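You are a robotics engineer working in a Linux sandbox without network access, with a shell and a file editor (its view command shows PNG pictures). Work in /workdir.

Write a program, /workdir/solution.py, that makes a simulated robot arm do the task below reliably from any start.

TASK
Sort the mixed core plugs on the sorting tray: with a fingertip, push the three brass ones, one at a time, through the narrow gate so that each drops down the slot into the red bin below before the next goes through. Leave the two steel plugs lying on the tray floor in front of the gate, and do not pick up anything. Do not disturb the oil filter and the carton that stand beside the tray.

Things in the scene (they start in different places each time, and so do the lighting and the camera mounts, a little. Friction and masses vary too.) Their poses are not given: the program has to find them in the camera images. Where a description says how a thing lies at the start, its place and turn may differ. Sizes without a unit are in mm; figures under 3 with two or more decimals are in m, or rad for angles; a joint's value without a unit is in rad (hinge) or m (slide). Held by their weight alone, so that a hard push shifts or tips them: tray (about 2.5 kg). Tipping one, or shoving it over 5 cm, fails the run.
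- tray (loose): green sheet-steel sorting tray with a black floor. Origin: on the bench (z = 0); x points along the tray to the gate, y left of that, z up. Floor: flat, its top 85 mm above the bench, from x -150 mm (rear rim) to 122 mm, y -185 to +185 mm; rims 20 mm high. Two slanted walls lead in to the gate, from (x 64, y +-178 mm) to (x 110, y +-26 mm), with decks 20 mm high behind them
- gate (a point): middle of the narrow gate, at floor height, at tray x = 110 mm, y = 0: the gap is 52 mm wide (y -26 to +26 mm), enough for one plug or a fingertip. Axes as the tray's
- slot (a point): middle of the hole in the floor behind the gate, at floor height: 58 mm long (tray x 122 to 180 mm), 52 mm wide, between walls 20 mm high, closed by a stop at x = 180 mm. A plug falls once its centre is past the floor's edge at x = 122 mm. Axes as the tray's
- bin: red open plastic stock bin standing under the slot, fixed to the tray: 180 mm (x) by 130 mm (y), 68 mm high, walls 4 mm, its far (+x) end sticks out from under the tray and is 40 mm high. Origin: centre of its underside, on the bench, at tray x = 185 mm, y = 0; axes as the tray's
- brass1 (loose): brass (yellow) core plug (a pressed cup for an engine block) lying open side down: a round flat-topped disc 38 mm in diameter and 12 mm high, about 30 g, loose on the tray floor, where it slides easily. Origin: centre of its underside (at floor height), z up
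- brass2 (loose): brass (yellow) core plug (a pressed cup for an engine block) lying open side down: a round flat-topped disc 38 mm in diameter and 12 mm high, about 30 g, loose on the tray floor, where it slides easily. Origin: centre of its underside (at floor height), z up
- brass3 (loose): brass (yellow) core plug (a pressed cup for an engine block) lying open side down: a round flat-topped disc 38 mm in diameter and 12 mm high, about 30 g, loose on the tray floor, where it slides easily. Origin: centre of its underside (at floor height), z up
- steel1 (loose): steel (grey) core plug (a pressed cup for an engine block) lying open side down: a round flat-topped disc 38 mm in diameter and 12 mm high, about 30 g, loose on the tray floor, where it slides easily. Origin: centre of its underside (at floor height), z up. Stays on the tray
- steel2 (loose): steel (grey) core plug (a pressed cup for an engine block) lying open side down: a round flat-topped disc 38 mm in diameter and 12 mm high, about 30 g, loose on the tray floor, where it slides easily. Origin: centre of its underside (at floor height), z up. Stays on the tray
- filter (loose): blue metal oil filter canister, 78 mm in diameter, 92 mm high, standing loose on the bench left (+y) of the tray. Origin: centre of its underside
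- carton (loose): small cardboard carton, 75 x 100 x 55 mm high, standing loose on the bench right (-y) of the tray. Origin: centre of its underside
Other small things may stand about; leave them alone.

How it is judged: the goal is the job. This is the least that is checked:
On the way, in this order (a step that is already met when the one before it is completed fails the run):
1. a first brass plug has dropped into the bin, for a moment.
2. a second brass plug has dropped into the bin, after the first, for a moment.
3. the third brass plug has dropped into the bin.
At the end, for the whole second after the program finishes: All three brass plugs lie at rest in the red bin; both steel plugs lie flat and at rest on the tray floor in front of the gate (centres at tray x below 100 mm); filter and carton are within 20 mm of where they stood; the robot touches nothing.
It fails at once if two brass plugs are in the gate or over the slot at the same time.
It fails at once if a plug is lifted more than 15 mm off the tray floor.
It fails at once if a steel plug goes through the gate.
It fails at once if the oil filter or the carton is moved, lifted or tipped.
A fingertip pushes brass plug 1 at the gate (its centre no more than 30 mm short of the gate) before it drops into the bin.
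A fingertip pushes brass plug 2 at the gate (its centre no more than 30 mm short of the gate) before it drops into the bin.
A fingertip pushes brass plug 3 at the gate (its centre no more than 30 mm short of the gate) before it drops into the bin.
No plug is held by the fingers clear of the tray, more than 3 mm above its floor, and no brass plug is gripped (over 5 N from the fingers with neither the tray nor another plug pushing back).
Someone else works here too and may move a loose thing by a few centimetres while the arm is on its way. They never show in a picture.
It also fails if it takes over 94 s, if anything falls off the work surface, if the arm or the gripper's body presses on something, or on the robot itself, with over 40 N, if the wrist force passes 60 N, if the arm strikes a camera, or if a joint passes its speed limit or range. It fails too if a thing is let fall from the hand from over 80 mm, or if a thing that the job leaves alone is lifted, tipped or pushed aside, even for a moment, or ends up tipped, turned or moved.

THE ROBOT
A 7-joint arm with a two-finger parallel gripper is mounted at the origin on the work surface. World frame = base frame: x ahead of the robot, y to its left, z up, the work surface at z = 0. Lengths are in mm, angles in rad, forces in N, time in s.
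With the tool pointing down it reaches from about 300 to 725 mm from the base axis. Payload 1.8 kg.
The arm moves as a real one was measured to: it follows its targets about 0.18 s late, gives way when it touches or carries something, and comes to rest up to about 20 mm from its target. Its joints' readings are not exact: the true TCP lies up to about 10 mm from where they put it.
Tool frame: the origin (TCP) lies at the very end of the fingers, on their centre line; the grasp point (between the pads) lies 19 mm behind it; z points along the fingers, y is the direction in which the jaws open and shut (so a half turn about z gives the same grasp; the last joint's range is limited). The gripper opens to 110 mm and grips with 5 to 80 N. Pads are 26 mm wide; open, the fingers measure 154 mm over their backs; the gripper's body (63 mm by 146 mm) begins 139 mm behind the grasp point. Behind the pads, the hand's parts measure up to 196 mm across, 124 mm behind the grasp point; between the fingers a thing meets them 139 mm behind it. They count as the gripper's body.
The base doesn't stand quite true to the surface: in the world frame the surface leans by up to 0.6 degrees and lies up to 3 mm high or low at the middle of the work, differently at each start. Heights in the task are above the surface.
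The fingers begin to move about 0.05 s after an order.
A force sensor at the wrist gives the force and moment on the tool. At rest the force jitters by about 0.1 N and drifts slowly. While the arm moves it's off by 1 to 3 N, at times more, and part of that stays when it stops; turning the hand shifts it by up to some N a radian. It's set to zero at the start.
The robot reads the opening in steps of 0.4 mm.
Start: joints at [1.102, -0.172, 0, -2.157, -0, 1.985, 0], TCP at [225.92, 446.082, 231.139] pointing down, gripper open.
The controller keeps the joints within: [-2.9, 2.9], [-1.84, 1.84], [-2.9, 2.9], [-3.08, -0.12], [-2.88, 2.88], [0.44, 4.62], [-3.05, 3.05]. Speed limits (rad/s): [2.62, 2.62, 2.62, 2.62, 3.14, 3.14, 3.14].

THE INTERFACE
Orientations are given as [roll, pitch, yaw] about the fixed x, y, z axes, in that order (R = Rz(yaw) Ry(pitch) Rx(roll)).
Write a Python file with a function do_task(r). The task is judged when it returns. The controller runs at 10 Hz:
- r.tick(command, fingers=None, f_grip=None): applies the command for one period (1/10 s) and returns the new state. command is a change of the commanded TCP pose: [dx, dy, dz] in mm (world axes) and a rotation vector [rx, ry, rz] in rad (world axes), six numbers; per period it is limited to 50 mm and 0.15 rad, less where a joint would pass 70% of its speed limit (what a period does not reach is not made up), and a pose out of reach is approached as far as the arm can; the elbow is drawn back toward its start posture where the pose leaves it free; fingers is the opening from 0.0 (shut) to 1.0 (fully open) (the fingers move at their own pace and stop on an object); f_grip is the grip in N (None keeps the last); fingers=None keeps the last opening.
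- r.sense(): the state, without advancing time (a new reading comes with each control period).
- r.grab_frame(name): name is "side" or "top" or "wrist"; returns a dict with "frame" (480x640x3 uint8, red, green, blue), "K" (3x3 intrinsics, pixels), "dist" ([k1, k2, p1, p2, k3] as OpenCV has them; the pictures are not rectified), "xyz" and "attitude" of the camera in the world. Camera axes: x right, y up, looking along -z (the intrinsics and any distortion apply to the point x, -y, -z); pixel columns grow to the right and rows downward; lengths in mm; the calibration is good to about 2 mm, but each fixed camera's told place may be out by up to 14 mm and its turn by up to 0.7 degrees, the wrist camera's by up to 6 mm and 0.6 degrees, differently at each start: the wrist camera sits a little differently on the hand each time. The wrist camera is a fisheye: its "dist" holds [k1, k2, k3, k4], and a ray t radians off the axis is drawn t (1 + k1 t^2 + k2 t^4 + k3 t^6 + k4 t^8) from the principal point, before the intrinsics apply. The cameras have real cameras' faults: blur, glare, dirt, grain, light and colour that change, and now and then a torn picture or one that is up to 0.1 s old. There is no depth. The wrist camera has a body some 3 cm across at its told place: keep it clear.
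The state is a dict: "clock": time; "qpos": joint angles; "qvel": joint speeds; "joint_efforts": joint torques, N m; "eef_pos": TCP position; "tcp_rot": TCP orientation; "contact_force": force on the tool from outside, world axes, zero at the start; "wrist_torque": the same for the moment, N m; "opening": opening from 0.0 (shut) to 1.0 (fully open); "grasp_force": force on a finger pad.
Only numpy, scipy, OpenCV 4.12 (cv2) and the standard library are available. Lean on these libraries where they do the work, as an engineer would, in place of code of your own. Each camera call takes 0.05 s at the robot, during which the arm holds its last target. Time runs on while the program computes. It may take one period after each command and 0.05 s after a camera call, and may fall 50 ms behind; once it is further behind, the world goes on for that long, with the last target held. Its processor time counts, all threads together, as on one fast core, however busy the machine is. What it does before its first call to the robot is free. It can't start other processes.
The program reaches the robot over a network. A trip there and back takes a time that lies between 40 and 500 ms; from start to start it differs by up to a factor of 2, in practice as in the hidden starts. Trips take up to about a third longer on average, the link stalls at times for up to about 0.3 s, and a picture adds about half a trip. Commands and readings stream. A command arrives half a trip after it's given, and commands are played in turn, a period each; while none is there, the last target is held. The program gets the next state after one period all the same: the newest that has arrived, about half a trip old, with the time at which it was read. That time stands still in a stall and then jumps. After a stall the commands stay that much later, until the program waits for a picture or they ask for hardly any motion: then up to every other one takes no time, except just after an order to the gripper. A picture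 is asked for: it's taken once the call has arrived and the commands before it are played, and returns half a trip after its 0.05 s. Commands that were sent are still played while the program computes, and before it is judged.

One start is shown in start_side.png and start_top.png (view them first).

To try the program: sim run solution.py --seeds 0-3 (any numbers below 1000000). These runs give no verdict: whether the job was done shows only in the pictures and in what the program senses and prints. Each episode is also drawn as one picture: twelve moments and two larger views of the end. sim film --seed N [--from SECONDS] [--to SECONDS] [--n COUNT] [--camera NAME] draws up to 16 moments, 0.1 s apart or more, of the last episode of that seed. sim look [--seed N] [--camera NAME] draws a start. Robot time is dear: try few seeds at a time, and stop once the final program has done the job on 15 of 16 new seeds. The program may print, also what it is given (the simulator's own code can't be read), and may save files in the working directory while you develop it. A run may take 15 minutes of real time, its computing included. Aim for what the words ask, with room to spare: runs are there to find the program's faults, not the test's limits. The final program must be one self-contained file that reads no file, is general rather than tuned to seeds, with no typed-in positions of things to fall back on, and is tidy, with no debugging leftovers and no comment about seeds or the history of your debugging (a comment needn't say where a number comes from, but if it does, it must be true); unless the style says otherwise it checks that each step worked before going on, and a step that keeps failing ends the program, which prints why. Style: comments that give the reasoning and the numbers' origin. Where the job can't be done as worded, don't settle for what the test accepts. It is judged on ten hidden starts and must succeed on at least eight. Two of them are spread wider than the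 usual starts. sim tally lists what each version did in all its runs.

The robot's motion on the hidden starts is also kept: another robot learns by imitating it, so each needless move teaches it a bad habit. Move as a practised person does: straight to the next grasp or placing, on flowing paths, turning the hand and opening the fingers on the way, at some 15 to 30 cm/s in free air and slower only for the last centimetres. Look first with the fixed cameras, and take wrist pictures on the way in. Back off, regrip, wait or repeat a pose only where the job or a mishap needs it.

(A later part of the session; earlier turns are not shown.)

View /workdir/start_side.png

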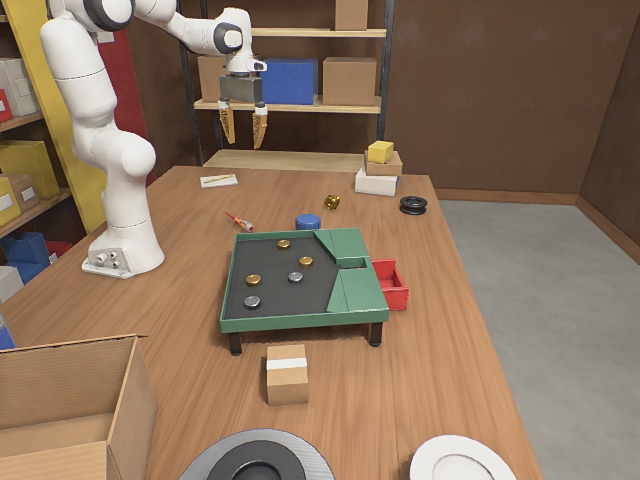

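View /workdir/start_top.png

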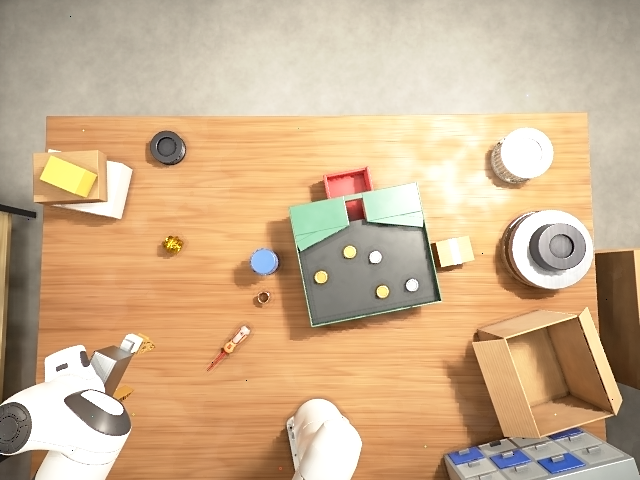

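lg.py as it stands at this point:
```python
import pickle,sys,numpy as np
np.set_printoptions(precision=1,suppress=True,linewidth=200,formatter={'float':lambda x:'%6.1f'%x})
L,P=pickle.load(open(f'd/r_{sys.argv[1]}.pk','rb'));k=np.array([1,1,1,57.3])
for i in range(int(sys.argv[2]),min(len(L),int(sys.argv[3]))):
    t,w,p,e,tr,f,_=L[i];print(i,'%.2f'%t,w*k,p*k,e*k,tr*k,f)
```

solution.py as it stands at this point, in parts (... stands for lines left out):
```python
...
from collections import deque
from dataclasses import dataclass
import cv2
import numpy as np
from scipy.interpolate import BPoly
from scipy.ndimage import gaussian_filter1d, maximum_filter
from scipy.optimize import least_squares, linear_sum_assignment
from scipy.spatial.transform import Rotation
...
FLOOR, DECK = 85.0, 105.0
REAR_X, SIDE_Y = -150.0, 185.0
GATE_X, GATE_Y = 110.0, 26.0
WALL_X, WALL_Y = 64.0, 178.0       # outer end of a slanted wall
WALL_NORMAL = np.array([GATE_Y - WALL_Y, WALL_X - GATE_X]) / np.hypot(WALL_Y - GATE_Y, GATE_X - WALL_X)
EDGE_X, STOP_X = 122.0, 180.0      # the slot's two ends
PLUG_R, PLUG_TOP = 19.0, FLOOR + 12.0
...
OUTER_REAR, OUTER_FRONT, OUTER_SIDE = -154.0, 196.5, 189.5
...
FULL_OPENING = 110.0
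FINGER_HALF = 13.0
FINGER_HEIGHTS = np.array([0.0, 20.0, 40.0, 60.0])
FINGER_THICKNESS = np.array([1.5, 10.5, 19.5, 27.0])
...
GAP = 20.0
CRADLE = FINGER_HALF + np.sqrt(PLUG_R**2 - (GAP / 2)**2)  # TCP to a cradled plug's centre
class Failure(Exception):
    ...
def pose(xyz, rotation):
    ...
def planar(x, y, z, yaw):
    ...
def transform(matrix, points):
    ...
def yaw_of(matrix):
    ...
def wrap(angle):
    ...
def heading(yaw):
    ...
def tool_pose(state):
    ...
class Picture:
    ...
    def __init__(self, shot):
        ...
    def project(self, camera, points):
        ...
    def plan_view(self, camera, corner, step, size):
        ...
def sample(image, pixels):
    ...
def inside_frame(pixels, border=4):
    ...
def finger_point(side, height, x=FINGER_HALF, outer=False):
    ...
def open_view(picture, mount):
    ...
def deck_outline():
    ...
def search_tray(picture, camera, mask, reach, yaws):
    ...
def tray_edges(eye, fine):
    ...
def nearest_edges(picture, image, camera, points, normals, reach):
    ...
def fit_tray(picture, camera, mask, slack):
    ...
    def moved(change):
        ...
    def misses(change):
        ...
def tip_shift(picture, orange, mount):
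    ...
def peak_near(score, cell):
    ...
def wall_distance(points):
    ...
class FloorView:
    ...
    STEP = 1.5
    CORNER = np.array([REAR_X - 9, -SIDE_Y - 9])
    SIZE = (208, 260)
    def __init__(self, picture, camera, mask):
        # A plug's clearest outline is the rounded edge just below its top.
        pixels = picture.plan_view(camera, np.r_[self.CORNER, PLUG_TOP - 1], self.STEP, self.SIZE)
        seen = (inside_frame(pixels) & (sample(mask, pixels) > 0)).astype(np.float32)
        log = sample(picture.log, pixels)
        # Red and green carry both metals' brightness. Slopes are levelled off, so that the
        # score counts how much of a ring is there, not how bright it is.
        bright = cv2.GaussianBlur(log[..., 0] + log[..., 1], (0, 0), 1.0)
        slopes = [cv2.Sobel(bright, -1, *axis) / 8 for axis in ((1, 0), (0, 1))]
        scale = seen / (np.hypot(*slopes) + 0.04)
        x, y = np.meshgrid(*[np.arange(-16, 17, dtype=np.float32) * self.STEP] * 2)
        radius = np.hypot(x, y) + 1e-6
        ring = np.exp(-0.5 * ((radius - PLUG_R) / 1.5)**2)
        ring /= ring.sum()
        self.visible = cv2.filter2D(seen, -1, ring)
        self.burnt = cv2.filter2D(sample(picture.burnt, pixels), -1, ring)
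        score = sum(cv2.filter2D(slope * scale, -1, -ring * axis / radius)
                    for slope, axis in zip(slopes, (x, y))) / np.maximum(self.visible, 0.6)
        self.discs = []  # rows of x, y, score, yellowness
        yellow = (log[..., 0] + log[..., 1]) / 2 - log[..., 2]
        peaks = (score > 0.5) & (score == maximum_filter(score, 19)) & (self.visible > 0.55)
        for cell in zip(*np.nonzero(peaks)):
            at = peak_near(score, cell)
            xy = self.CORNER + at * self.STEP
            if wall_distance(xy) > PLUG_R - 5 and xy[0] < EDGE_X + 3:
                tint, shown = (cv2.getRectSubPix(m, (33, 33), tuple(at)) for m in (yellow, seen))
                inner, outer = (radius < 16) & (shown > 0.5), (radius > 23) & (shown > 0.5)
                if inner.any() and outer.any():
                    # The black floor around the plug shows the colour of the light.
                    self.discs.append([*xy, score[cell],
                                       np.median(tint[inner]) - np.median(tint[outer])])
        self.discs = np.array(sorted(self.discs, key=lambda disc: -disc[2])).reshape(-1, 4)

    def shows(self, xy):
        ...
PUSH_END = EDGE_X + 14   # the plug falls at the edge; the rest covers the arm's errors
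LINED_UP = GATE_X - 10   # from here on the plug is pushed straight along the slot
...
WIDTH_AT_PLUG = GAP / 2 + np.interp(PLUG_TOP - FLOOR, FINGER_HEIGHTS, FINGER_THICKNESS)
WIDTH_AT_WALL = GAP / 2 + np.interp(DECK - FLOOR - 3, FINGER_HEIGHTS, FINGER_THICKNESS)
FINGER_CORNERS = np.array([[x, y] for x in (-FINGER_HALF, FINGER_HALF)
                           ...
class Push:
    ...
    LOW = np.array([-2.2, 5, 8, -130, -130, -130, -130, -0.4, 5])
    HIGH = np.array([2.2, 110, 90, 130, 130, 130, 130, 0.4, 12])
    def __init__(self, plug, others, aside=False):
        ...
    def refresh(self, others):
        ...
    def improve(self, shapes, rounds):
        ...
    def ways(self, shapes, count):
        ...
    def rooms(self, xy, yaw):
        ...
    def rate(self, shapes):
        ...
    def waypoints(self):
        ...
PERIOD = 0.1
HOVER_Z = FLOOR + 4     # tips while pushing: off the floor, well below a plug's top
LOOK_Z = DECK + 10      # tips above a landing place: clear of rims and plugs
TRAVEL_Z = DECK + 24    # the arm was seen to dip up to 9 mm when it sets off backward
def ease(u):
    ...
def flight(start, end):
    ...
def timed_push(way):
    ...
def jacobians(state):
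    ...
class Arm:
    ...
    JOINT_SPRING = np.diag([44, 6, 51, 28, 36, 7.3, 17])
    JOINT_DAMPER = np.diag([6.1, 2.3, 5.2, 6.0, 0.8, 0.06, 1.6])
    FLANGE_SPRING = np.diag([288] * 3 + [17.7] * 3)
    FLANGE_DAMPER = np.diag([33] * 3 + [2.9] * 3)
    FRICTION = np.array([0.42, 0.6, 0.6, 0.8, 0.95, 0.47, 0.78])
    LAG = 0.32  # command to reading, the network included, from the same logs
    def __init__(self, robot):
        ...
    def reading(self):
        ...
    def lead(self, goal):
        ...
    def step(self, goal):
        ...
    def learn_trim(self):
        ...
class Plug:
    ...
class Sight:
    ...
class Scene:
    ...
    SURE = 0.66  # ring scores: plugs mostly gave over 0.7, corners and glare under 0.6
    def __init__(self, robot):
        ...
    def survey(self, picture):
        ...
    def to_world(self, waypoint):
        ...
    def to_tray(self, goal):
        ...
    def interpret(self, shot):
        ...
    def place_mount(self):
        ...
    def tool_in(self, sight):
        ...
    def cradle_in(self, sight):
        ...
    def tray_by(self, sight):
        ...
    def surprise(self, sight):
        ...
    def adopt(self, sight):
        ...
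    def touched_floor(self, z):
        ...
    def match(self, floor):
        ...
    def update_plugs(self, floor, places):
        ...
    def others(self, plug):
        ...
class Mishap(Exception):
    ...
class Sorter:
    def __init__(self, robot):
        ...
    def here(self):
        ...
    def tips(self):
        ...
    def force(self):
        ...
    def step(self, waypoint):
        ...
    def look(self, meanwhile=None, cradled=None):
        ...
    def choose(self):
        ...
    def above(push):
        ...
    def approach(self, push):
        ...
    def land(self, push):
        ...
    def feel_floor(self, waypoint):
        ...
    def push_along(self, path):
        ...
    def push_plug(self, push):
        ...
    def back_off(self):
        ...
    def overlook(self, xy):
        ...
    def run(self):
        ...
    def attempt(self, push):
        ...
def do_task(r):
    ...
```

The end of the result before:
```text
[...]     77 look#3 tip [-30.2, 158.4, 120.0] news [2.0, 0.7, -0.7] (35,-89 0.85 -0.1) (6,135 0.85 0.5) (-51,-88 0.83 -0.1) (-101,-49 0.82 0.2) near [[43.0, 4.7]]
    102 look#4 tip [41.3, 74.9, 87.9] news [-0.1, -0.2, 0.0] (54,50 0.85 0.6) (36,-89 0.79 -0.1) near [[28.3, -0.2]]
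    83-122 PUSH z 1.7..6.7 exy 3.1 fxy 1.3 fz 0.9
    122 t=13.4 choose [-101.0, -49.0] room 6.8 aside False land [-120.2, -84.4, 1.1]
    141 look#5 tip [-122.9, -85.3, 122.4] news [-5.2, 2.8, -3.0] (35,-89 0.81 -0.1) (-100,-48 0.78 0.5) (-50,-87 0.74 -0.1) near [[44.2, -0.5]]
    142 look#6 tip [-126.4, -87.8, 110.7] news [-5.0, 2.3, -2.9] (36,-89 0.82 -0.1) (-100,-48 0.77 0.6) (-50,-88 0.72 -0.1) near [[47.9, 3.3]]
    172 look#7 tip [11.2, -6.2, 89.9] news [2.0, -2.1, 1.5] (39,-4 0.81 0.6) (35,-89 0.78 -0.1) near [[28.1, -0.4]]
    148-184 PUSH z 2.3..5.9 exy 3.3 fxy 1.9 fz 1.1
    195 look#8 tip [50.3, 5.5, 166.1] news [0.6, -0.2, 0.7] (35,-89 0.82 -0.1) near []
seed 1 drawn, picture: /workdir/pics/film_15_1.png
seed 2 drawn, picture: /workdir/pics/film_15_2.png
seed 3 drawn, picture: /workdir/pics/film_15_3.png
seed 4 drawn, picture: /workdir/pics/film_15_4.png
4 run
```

```bash
cd /workdir; python3 lg.py 410140 14 62; cat > ends.py <<'E'
import cv2,sys,numpy as np
im=[cv2.imread(f)[690:990,100:500] for f in sys.argv[1:]]
while len(im)%4:im.append(im[0]*0)
cv2.imwrite('m.png',np.vstack([np.hstack(im[i:i+4]) for i in range(0,len(im),4)]))
E
python3 ends.py pics/film_15_[1-4].png
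cat > t11.py <<'E'
import solution as S,pickle,glob,numpy as np,cv2
src=open('solution.py').read().replace("np.median(tint[inner]) - np.median(tint[outer])])","np.median(tint[inner]) - np.median(tint[outer])]);b=cv2.getRectSubPix(bright,(33,33),tuple(at));OUT.append([*self.discs[-1],np.median(b[inner])-np.percentile(b[outer],60),self.burnt[cell],wall_distance(xy)])")
G={'OUT':[],'__name__':'solution'};exec(src,G)
for fn in glob.glob('d/r_*'):
    for shot,cam,mount in pickle.load(open(fn,'rb'))[1]:
        if cam is not None:p=G['Picture'](shot);G['FloorView'](p,cam,G['open_view'](p,mount))
for D in pickle.load(open('d/fits.pk','rb')):
    for shot,cam,mount in D[1:]:
        p=G['Picture'](shot);G['FloorView'](p,cam,G['open_view'](p,mount))
O=np.array(G['OUT']);np.set_printoptions(precision=2,suppress=True);print(len(O));print(O[(O[:,2]<.7)&((O[:,2]>.57)|(O[:,4]>.15))]);g=O[O[:,2]>=.7];print(g[np.argsort(g[:,4])[:15]])
E
python3 t11.py
```

View /workdir/m.png

```text
14 2.07 [ -59.6   69.2  116.6  -26.0] [ -74.7  106.3  142.9  -19.2] [   0.1    0.6   -1.5   -0.4] [   2.1    2.6    1.1    0.5] [  -0.3    0.1   -0.0]
15 2.15 [ -58.8   67.4  115.0  -26.1] [ -67.6   90.3  131.5  -22.0] [  -0.7    0.4    0.9   -1.0] [   1.9    2.5    1.3    0.4] [   0.5    0.6   -0.7]
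16 2.43 [ -58.8   67.4  115.0  -26.1] [ -58.5   65.0  109.0  -25.0] [  -1.6    2.5    6.4   -1.0] [   1.1    3.9    4.7   -0.1] [  -0.5   -0.7   -0.6]
17 2.52 [ -60.6   68.1  111.8  -26.3] [ -60.4   65.3  106.6  -25.3] [  -1.5    2.3    6.9   -1.0] [   0.8    4.4    6.5   -0.4] [  -0.2    0.9    0.3]
18 2.62 [ -60.2   68.5  107.6  -26.2] [ -60.1   65.4  106.6  -25.3] [  -1.7    2.1    6.8   -1.0] [   0.6    4.6    7.3   -0.5] [  -0.1    0.8    1.0]
19 2.73 [ -59.9   68.7  102.2  -26.1] [ -60.0   65.6  106.7  -25.3] [  -1.7    1.9    6.7   -1.1] [   0.4    4.5    7.7   -0.6] [  -0.3    0.8    0.6]
20 2.83 [ -59.9   68.7   96.8  -26.1] [ -60.1   66.2  106.8  -25.2] [  -1.3    1.5    5.1   -1.1] [   0.1    5.0    8.7   -0.9] [  -0.1    0.7    0.6]
21 2.92 [ -59.9   68.7   92.7  -26.1] [ -60.4   68.4  106.8  -25.4] [   0.1    0.1    1.7   -0.9] [   0.6    4.7    8.2   -1.0] [  -0.5    0.7    0.9]
22 3.02 [ -59.9   68.7   90.2  -26.1] [ -60.4   70.3  105.9  -25.5] [   1.0   -1.5   -1.6   -0.7] [   1.2    3.8    6.7   -1.1] [  -0.1    0.4    1.1]
23 3.12 [ -59.9   68.7   87.7  -26.1] [ -59.5   71.4  103.5  -25.6] [   0.6   -2.7   -3.6   -0.5] [   1.1    2.7    6.7   -1.0] [  -0.3    0.6    1.1]
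24 3.23 [ -59.9   68.7   85.2  -26.1] [ -58.2   71.6   99.9  -25.7] [  -0.5   -3.3   -4.8   -0.4] [   0.4    2.0    6.7   -1.1] [   0.3    0.9    0.5]
25 3.33 [ -59.9   68.7   82.7  -26.1] [ -57.3   71.0   95.1  -25.9] [  -1.6   -3.0   -4.0   -0.2] [  -0.5    1.9    6.7   -1.1] [  -0.4    0.9    0.3]
26 3.42 [ -59.9   68.7   80.2  -26.1] [ -57.1   69.9   91.3  -26.0] [  -2.1   -2.1   -2.7   -0.1] [  -0.9    2.0    6.7   -1.2] [   0.4    1.1    0.7]
27 3.52 [ -59.9   68.7   77.7  -26.1] [ -57.4   68.9   87.8  -26.1] [  -2.2   -1.0   -1.8   -0.0] [  -1.0    2.0    6.7   -1.1] [  -0.5    0.8    0.4]
28 3.63 [ -59.9   68.7   75.2  -26.1] [ -58.1   68.5   85.0  -26.2] [  -1.7   -0.4   -1.6    0.0] [  -1.0    1.9    6.7   -1.1] [   0.2    0.8    1.0]
29 3.72 [ -59.9   68.7   72.7  -26.1] [ -57.9   68.6   84.4  -26.2] [  -1.9   -0.6   -3.1    0.0] [  -1.5    1.6    6.7   -1.1] [  -1.1   -0.1    6.0]
30 3.83 [ -59.3   68.3   89.0  -26.1] [ -57.6   68.6   85.0  -26.2] [  -1.8   -0.6   -5.5    0.0] [  -2.1    1.4    6.7   -1.1] [  -1.3   -0.2    5.8]
31 3.93 [ -56.3   66.9   89.0  -26.1] [ -57.6   68.6   84.9  -26.2] [  -1.8   -0.6   -8.0    0.0] [  -2.4    1.4    6.7   -1.1] [  -1.7   -0.1    6.0]
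32 4.03 [ -49.4   63.5   89.0  -26.1] [ -57.3   68.7   85.8  -26.2] [  -1.9   -0.9   -2.9    0.0] [  -2.6    1.3    6.7   -1.1] [  -0.9    0.6    0.9]
33 4.13 [ -40.1   58.9   89.0  -26.1] [ -57.5   68.2   87.3  -26.2] [  -1.7   -0.4    0.1    0.1] [  -2.7    1.3    6.7   -1.1] [  -0.4    0.9    0.1]
34 4.22 [ -30.3   54.0   89.0  -26.0] [ -55.6   67.1   89.8  -26.4] [  -1.2   -0.3   -0.9    0.3] [  -3.0    1.2    6.7   -0.9] [  -0.6    0.6    0.1]
35 4.33 [ -20.4   49.2   89.0  -26.0] [ -50.4   64.7   92.6  -26.7] [  -0.0   -0.6   -3.6    0.6] [  -2.7    1.0    4.9   -0.7] [  -0.6    0.8    0.7]
36 4.42 [ -10.6   44.3   89.0  -26.0] [ -42.8   60.8   94.3  -27.0] [   0.3   -0.6   -5.3    0.9] [  -2.5    0.9    3.4   -0.5] [  -0.6    0.2    1.4]
37 4.53 [  -0.7   39.5   89.0  -25.9] [ -33.7   55.7   94.8  -26.9] [   0.8   -0.1   -5.8    0.9] [  -2.2    1.0    2.4   -0.4] [   0.5    1.1    1.1]
38 4.62 [   9.1   34.6   89.0  -25.6] [ -23.8   50.3   94.0  -26.8] [   0.6    0.4   -5.0    0.8] [  -2.3    1.3    2.1   -0.3] [   0.5    0.6    0.9]
39 4.72 [  18.8   29.6   89.0  -25.0] [ -13.8   45.0   92.3  -26.5] [   0.2    0.8   -3.3    0.6] [  -2.4    1.5    2.1   -0.3] [  -0.0    0.5    1.1]
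40 4.82 [  28.2   24.7   89.0  -23.9] [  -4.6   40.2   90.5  -26.3] [  -0.1    1.1   -1.5    0.4] [  -2.5    1.7    2.3   -0.2] [  -0.3    0.9    0.4]
41 4.93 [  36.9   20.0   89.0  -22.0] [   7.0   34.4   88.8  -25.8] [  -0.3    1.1    0.2    0.1] [  -2.5    1.9    2.5   -0.3] [  -0.5    0.7    0.5]
42 5.18 [  44.8   15.4   89.0  -19.2] [  29.4   23.1   87.7  -23.6] [   0.2    0.8    1.3    0.2] [  -2.3    2.1    2.9   -0.2] [   0.6    0.6    1.3]
43 5.28 [  51.8   11.2   89.0  -15.6] [  33.2   19.2   87.9  -23.3] [   1.8    0.4    2.0    0.8] [  -1.6    2.1    3.5    0.1] [   0.1    0.5    0.4]
44 5.38 [  57.9    7.4   89.0  -11.3] [  37.2   17.6   87.9  -21.7] [  -0.7    0.2    2.0   -0.5] [  -2.5    2.0    3.9   -0.4] [  -0.8    0.4   -0.3]
45 5.47 [  63.4    4.2   89.0   -7.0] [  42.7   16.2   88.7  -18.9] [   0.9   -1.6    1.2   -1.1] [  -2.0    1.2    3.8   -0.8] [  -0.5    0.7    0.5]
46 5.58 [  68.7    1.9   89.0   -3.2] [  49.3   14.4   89.6  -15.3] [   1.2   -2.3   -0.3   -1.4] [  -1.6    0.5    3.1   -1.2] [   0.6    0.9    0.6]
47 5.67 [  74.5    0.5   89.0   -1.0] [  55.5   12.0   90.0  -11.7] [   1.9   -3.0   -0.9   -0.9] [  -0.8   -0.3    2.8   -1.0] [   0.2    1.1    0.5]
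48 5.78 [  80.7    0.1   89.0   -0.2] [  61.5    8.5   89.9   -7.8] [   1.4   -3.1   -0.9   -0.5] [  -0.8   -0.7    2.9   -0.8] [   0.1    1.0    0.1]
49 5.88 [  87.2    0.0   89.0   -0.0] [  67.1    5.1   89.6   -4.9] [   0.3   -2.3   -0.6    0.2] [  -1.4   -0.7    3.1   -0.6] [  -0.3    0.7    0.4]
50 5.97 [  93.6    0.0   89.0   -0.0] [  72.5    2.4   89.2   -3.0] [   0.2   -1.3   -0.2    1.2] [  -1.5   -0.7    3.1   -0.2] [  -0.9    0.3    0.4]
51 6.08 [  99.8    0.0   89.0    0.0] [  78.8    0.4   88.9   -1.8] [   0.2   -0.1    0.1    1.4] [  -1.1   -0.4    3.1    0.1] [   0.3   -0.1    1.2]
52 6.17 [ 104.4    0.0   89.0    0.0] [  85.1   -0.3   88.7   -1.1] [   0.2    0.4    0.3    1.0] [  -0.8   -0.3    3.1    0.1] [  -0.2    0.4    0.7]
53 6.28 [ 106.4    0.0   89.0    0.0] [  91.7    0.1   88.7   -0.5] [   0.6    0.1    0.3    0.5] [  -0.7   -0.5    3.2   -0.0] [   0.1    0.6    0.5]
54 6.38 [ 106.8    0.0   89.0    0.0] [  97.0    0.8   88.7   -0.2] [   0.6   -0.6    0.3    0.2] [  -0.8   -0.9    3.3   -0.1] [  -0.2    1.1    0.6]
55 6.48 [ 106.8    0.0   89.0    0.0] [ 101.9    1.3   88.5    0.0] [   1.4   -0.9    0.5   -0.0] [  -0.2   -1.1    3.5   -0.1] [   0.5    0.7    0.3]
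56 6.58 [ 106.8   -0.0   93.0    0.0] [ 104.4    1.3   88.2    0.0] [   1.8   -0.8    0.8   -0.0] [   0.4   -1.1    3.7   -0.0] [  -0.0    1.1    0.8]
57 6.68 [ 106.8   -0.0  102.7    0.0] [ 105.5    1.0   88.2   -0.0] [   1.5   -0.5    0.9    0.0] [   0.5   -1.0    3.9   -0.0] [   0.1    0.6    0.1]
58 6.78 [ 106.8   -0.0  114.3    0.0] [ 106.0    0.5   89.4   -0.0] [   1.0   -0.2   -0.4    0.0] [   0.4   -1.0    3.4   -0.1] [  -0.3    0.7    0.0]
59 6.88 [ 105.6    2.1  124.3   -0.9] [ 107.3    0.1   92.2    0.0] [  -0.3   -0.3   -0.3   -0.0] [  -0.2   -1.2    3.3   -0.1] [   0.3    0.7   -0.1]
60 6.97 [ 101.7    8.3  129.0   -3.6] [ 108.8    0.0   98.2    0.0] [  -1.8   -0.6    0.7   -0.0] [  -0.9   -1.5    3.7   -0.1] [  -0.3    0.9    0.1]
61 7.08 [  95.6   18.0  129.0   -7.9] [ 109.3    0.5  108.3   -0.4] [  -2.1   -1.3    1.3    0.4] [  -1.2   -1.8    4.2    0.1] [   0.7    0.9    1.0]
368
[[  44.32  152.9     0.55   -0.      1.04    0.     26.11]
 [  66.54   44.18    0.51    0.      0.4    -0.     36.33]
 [ -12.82  -27.69    0.69   -0.06    0.87    0.06  117.07]
 [-124.4   156.65    0.52    0.01    0.92    0.     25.6 ]
 [  44.48 -152.59    0.5     0.      0.3     0.     26.04]
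 [ -17.92  -24.67    0.69   -0.04    0.53    0.13  122.83]
 [  21.2   128.35    0.68   -0.03    0.26    0.24   55.35]
 [  22.28  128.34    0.58   -0.03    0.16    0.29   54.32]
 [  58.38   98.98    0.5     0.      0.3     0.     28.27]
 [  30.76   24.25    0.55   -0.01    0.23    0.31   76.35]
 [  80.2    46.73    0.63    0.19    0.61    0.07   22.51]
 [ -57.29  159.87    0.67    0.      0.57    0.     25.13]
 [  81.04  -39.43    0.52    0.01    0.34    0.     23.83]
 [   6.86  155.66    0.5    -0.03    0.58    0.     29.34]
 [-126.71   84.4     0.54    0.      0.59    0.     23.29]
 [-127.05   75.79    0.56    0.      0.59    0.     22.95]
 [  74.83  -56.03    0.59    0.01    0.32    0.     24.97]
 [ -16.2   158.03    0.52   -0.      0.43    0.     26.97]
 [ -32.87  161.66    0.51    0.      0.48    0.     23.34]
 [  48.96  148.27    0.55    0.01    0.3     0.     23.01]
 [ -81.01   21.97    0.69    0.03    0.57    0.04   68.99]
 [ -67.77   97.99    0.52    0.05    0.22    0.19   82.23]
 [  50.36  147.11    0.51   -0.03    0.25    0.25   22.  ]
 [  42.27  158.92    0.5    -0.02    0.41    0.     26.08]
 [ -38.82  -55.22    0.68    0.03    1.37    0.    111.18]
 [ -98.95  -46.17    0.69    0.07    0.72    0.04   51.05]
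 [-101.88  159.41    0.57    0.01    0.36    0.     25.59]
 [ -70.87  159.79    0.51    0.01    0.6     0.     25.21]
 [ -17.08  160.12    0.54   -0.02    0.86    0.     24.88]
 [  24.02  160.63    0.55   -0.02    0.38    0.     24.37]
 [  20.42  -77.35    0.51   -0.      0.23    0.     70.87]
 [ -19.76  -97.53    0.54    0.      0.31    0.     87.47]
 [-125.    121.58    0.57    0.      0.58    0.     25.  ]
 [-126.17  149.01    0.53    0.      1.35    0.     23.83]
 [-126.34  158.18    0.54   -0.01    1.14    0.     23.66]
 [ -20.12  -31.02    0.55   -0.02    0.29    0.    123.09]
 [  72.09  -54.26    0.55   -0.03    0.59    0.     28.1 ]
 [  36.07  160.62    0.52    0.      0.33    0.     24.38]
 [  26.05 -125.63    0.64   -0.06    2.1    -0.     51.5 ]
 [ -74.75  153.29    0.53   -0.01    0.34   -0.     31.71]
 [-120.27  120.26    0.51   -0.01    0.36   -0.     29.73]
 [-121.44  143.32    0.6    -0.04    0.53    0.     28.56]
 [  21.66   88.71    0.54    0.04    0.17    0.38   66.39]
 [ -81.67   21.91    0.68    0.03    0.58    0.03   68.33]
 [  39.26  155.39    0.5    -0.      0.52   -0.     29.61]
 [  38.02  151.79    0.54   -0.      0.37   -0.     32.46]
 [ -51.84  154.24    0.52   -0.02    0.57    0.     30.76]
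 [ -98.19   -3.25    0.62    0.08    0.51    0.08   51.81]
 [ -75.47  118.31    0.7     0.34    1.06    0.03   66.69]
 [-123.11  -28.37    0.51   -0.      0.25    0.15   26.89]
 [ -49.76   19.81    0.66   -0.      0.73    0.05  100.24]
 [ -82.49  110.96    0.68    0.36    0.84    0.01   67.51]
 [  22.39  127.52    0.65    0.02    0.48    0.12   54.44]
 [  22.61  127.95    0.58    0.      0.36    0.14   54.11]
 [  23.    127.26    0.55   -0.01    0.31    0.13   53.94]
 [-118.65  159.06    0.55    0.01    0.76    0.     25.94]]
[[ -17.37  -24.45    0.71   -0.02    0.51    0.15  122.36]
 [  30.35   24.56    0.71   -0.04    0.55    0.15   76.65]
 [ -17.58  -24.43    0.7    -0.05    0.57    0.13  122.56]
 [ -55.98  -70.47    0.7    -0.03    0.57    0.11   94.02]
 [ -51.94  -84.84    0.76   -0.08    0.58    0.18   98.06]
 [  29.86   23.88    0.74   -0.05    0.59    0.17   77.32]
 [-102.48  -47.57    0.74   -0.05    0.6     0.13   47.52]
 [  22.37  127.41    0.71    0.05    0.6     0.12   54.5 ]
 [  23.29  127.28    0.7     0.06    0.61    0.13   53.66]
 [  21.54  128.71    0.78    0.09    0.62    0.16   54.92]
 [  30.82   24.89    0.74   -0.05    0.63    0.17   76.1 ]
 [ -62.02  -79.1     0.75    0.11    0.67    0.11   87.98]
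 [  21.1   129.18    0.8     0.15    0.68    0.11   55.2 ]
 [  30.91   24.8     0.75   -0.06    0.68    0.12   76.04]
 [ -17.7   -23.34    0.75   -0.06    0.68    0.09  123.  ]]
```

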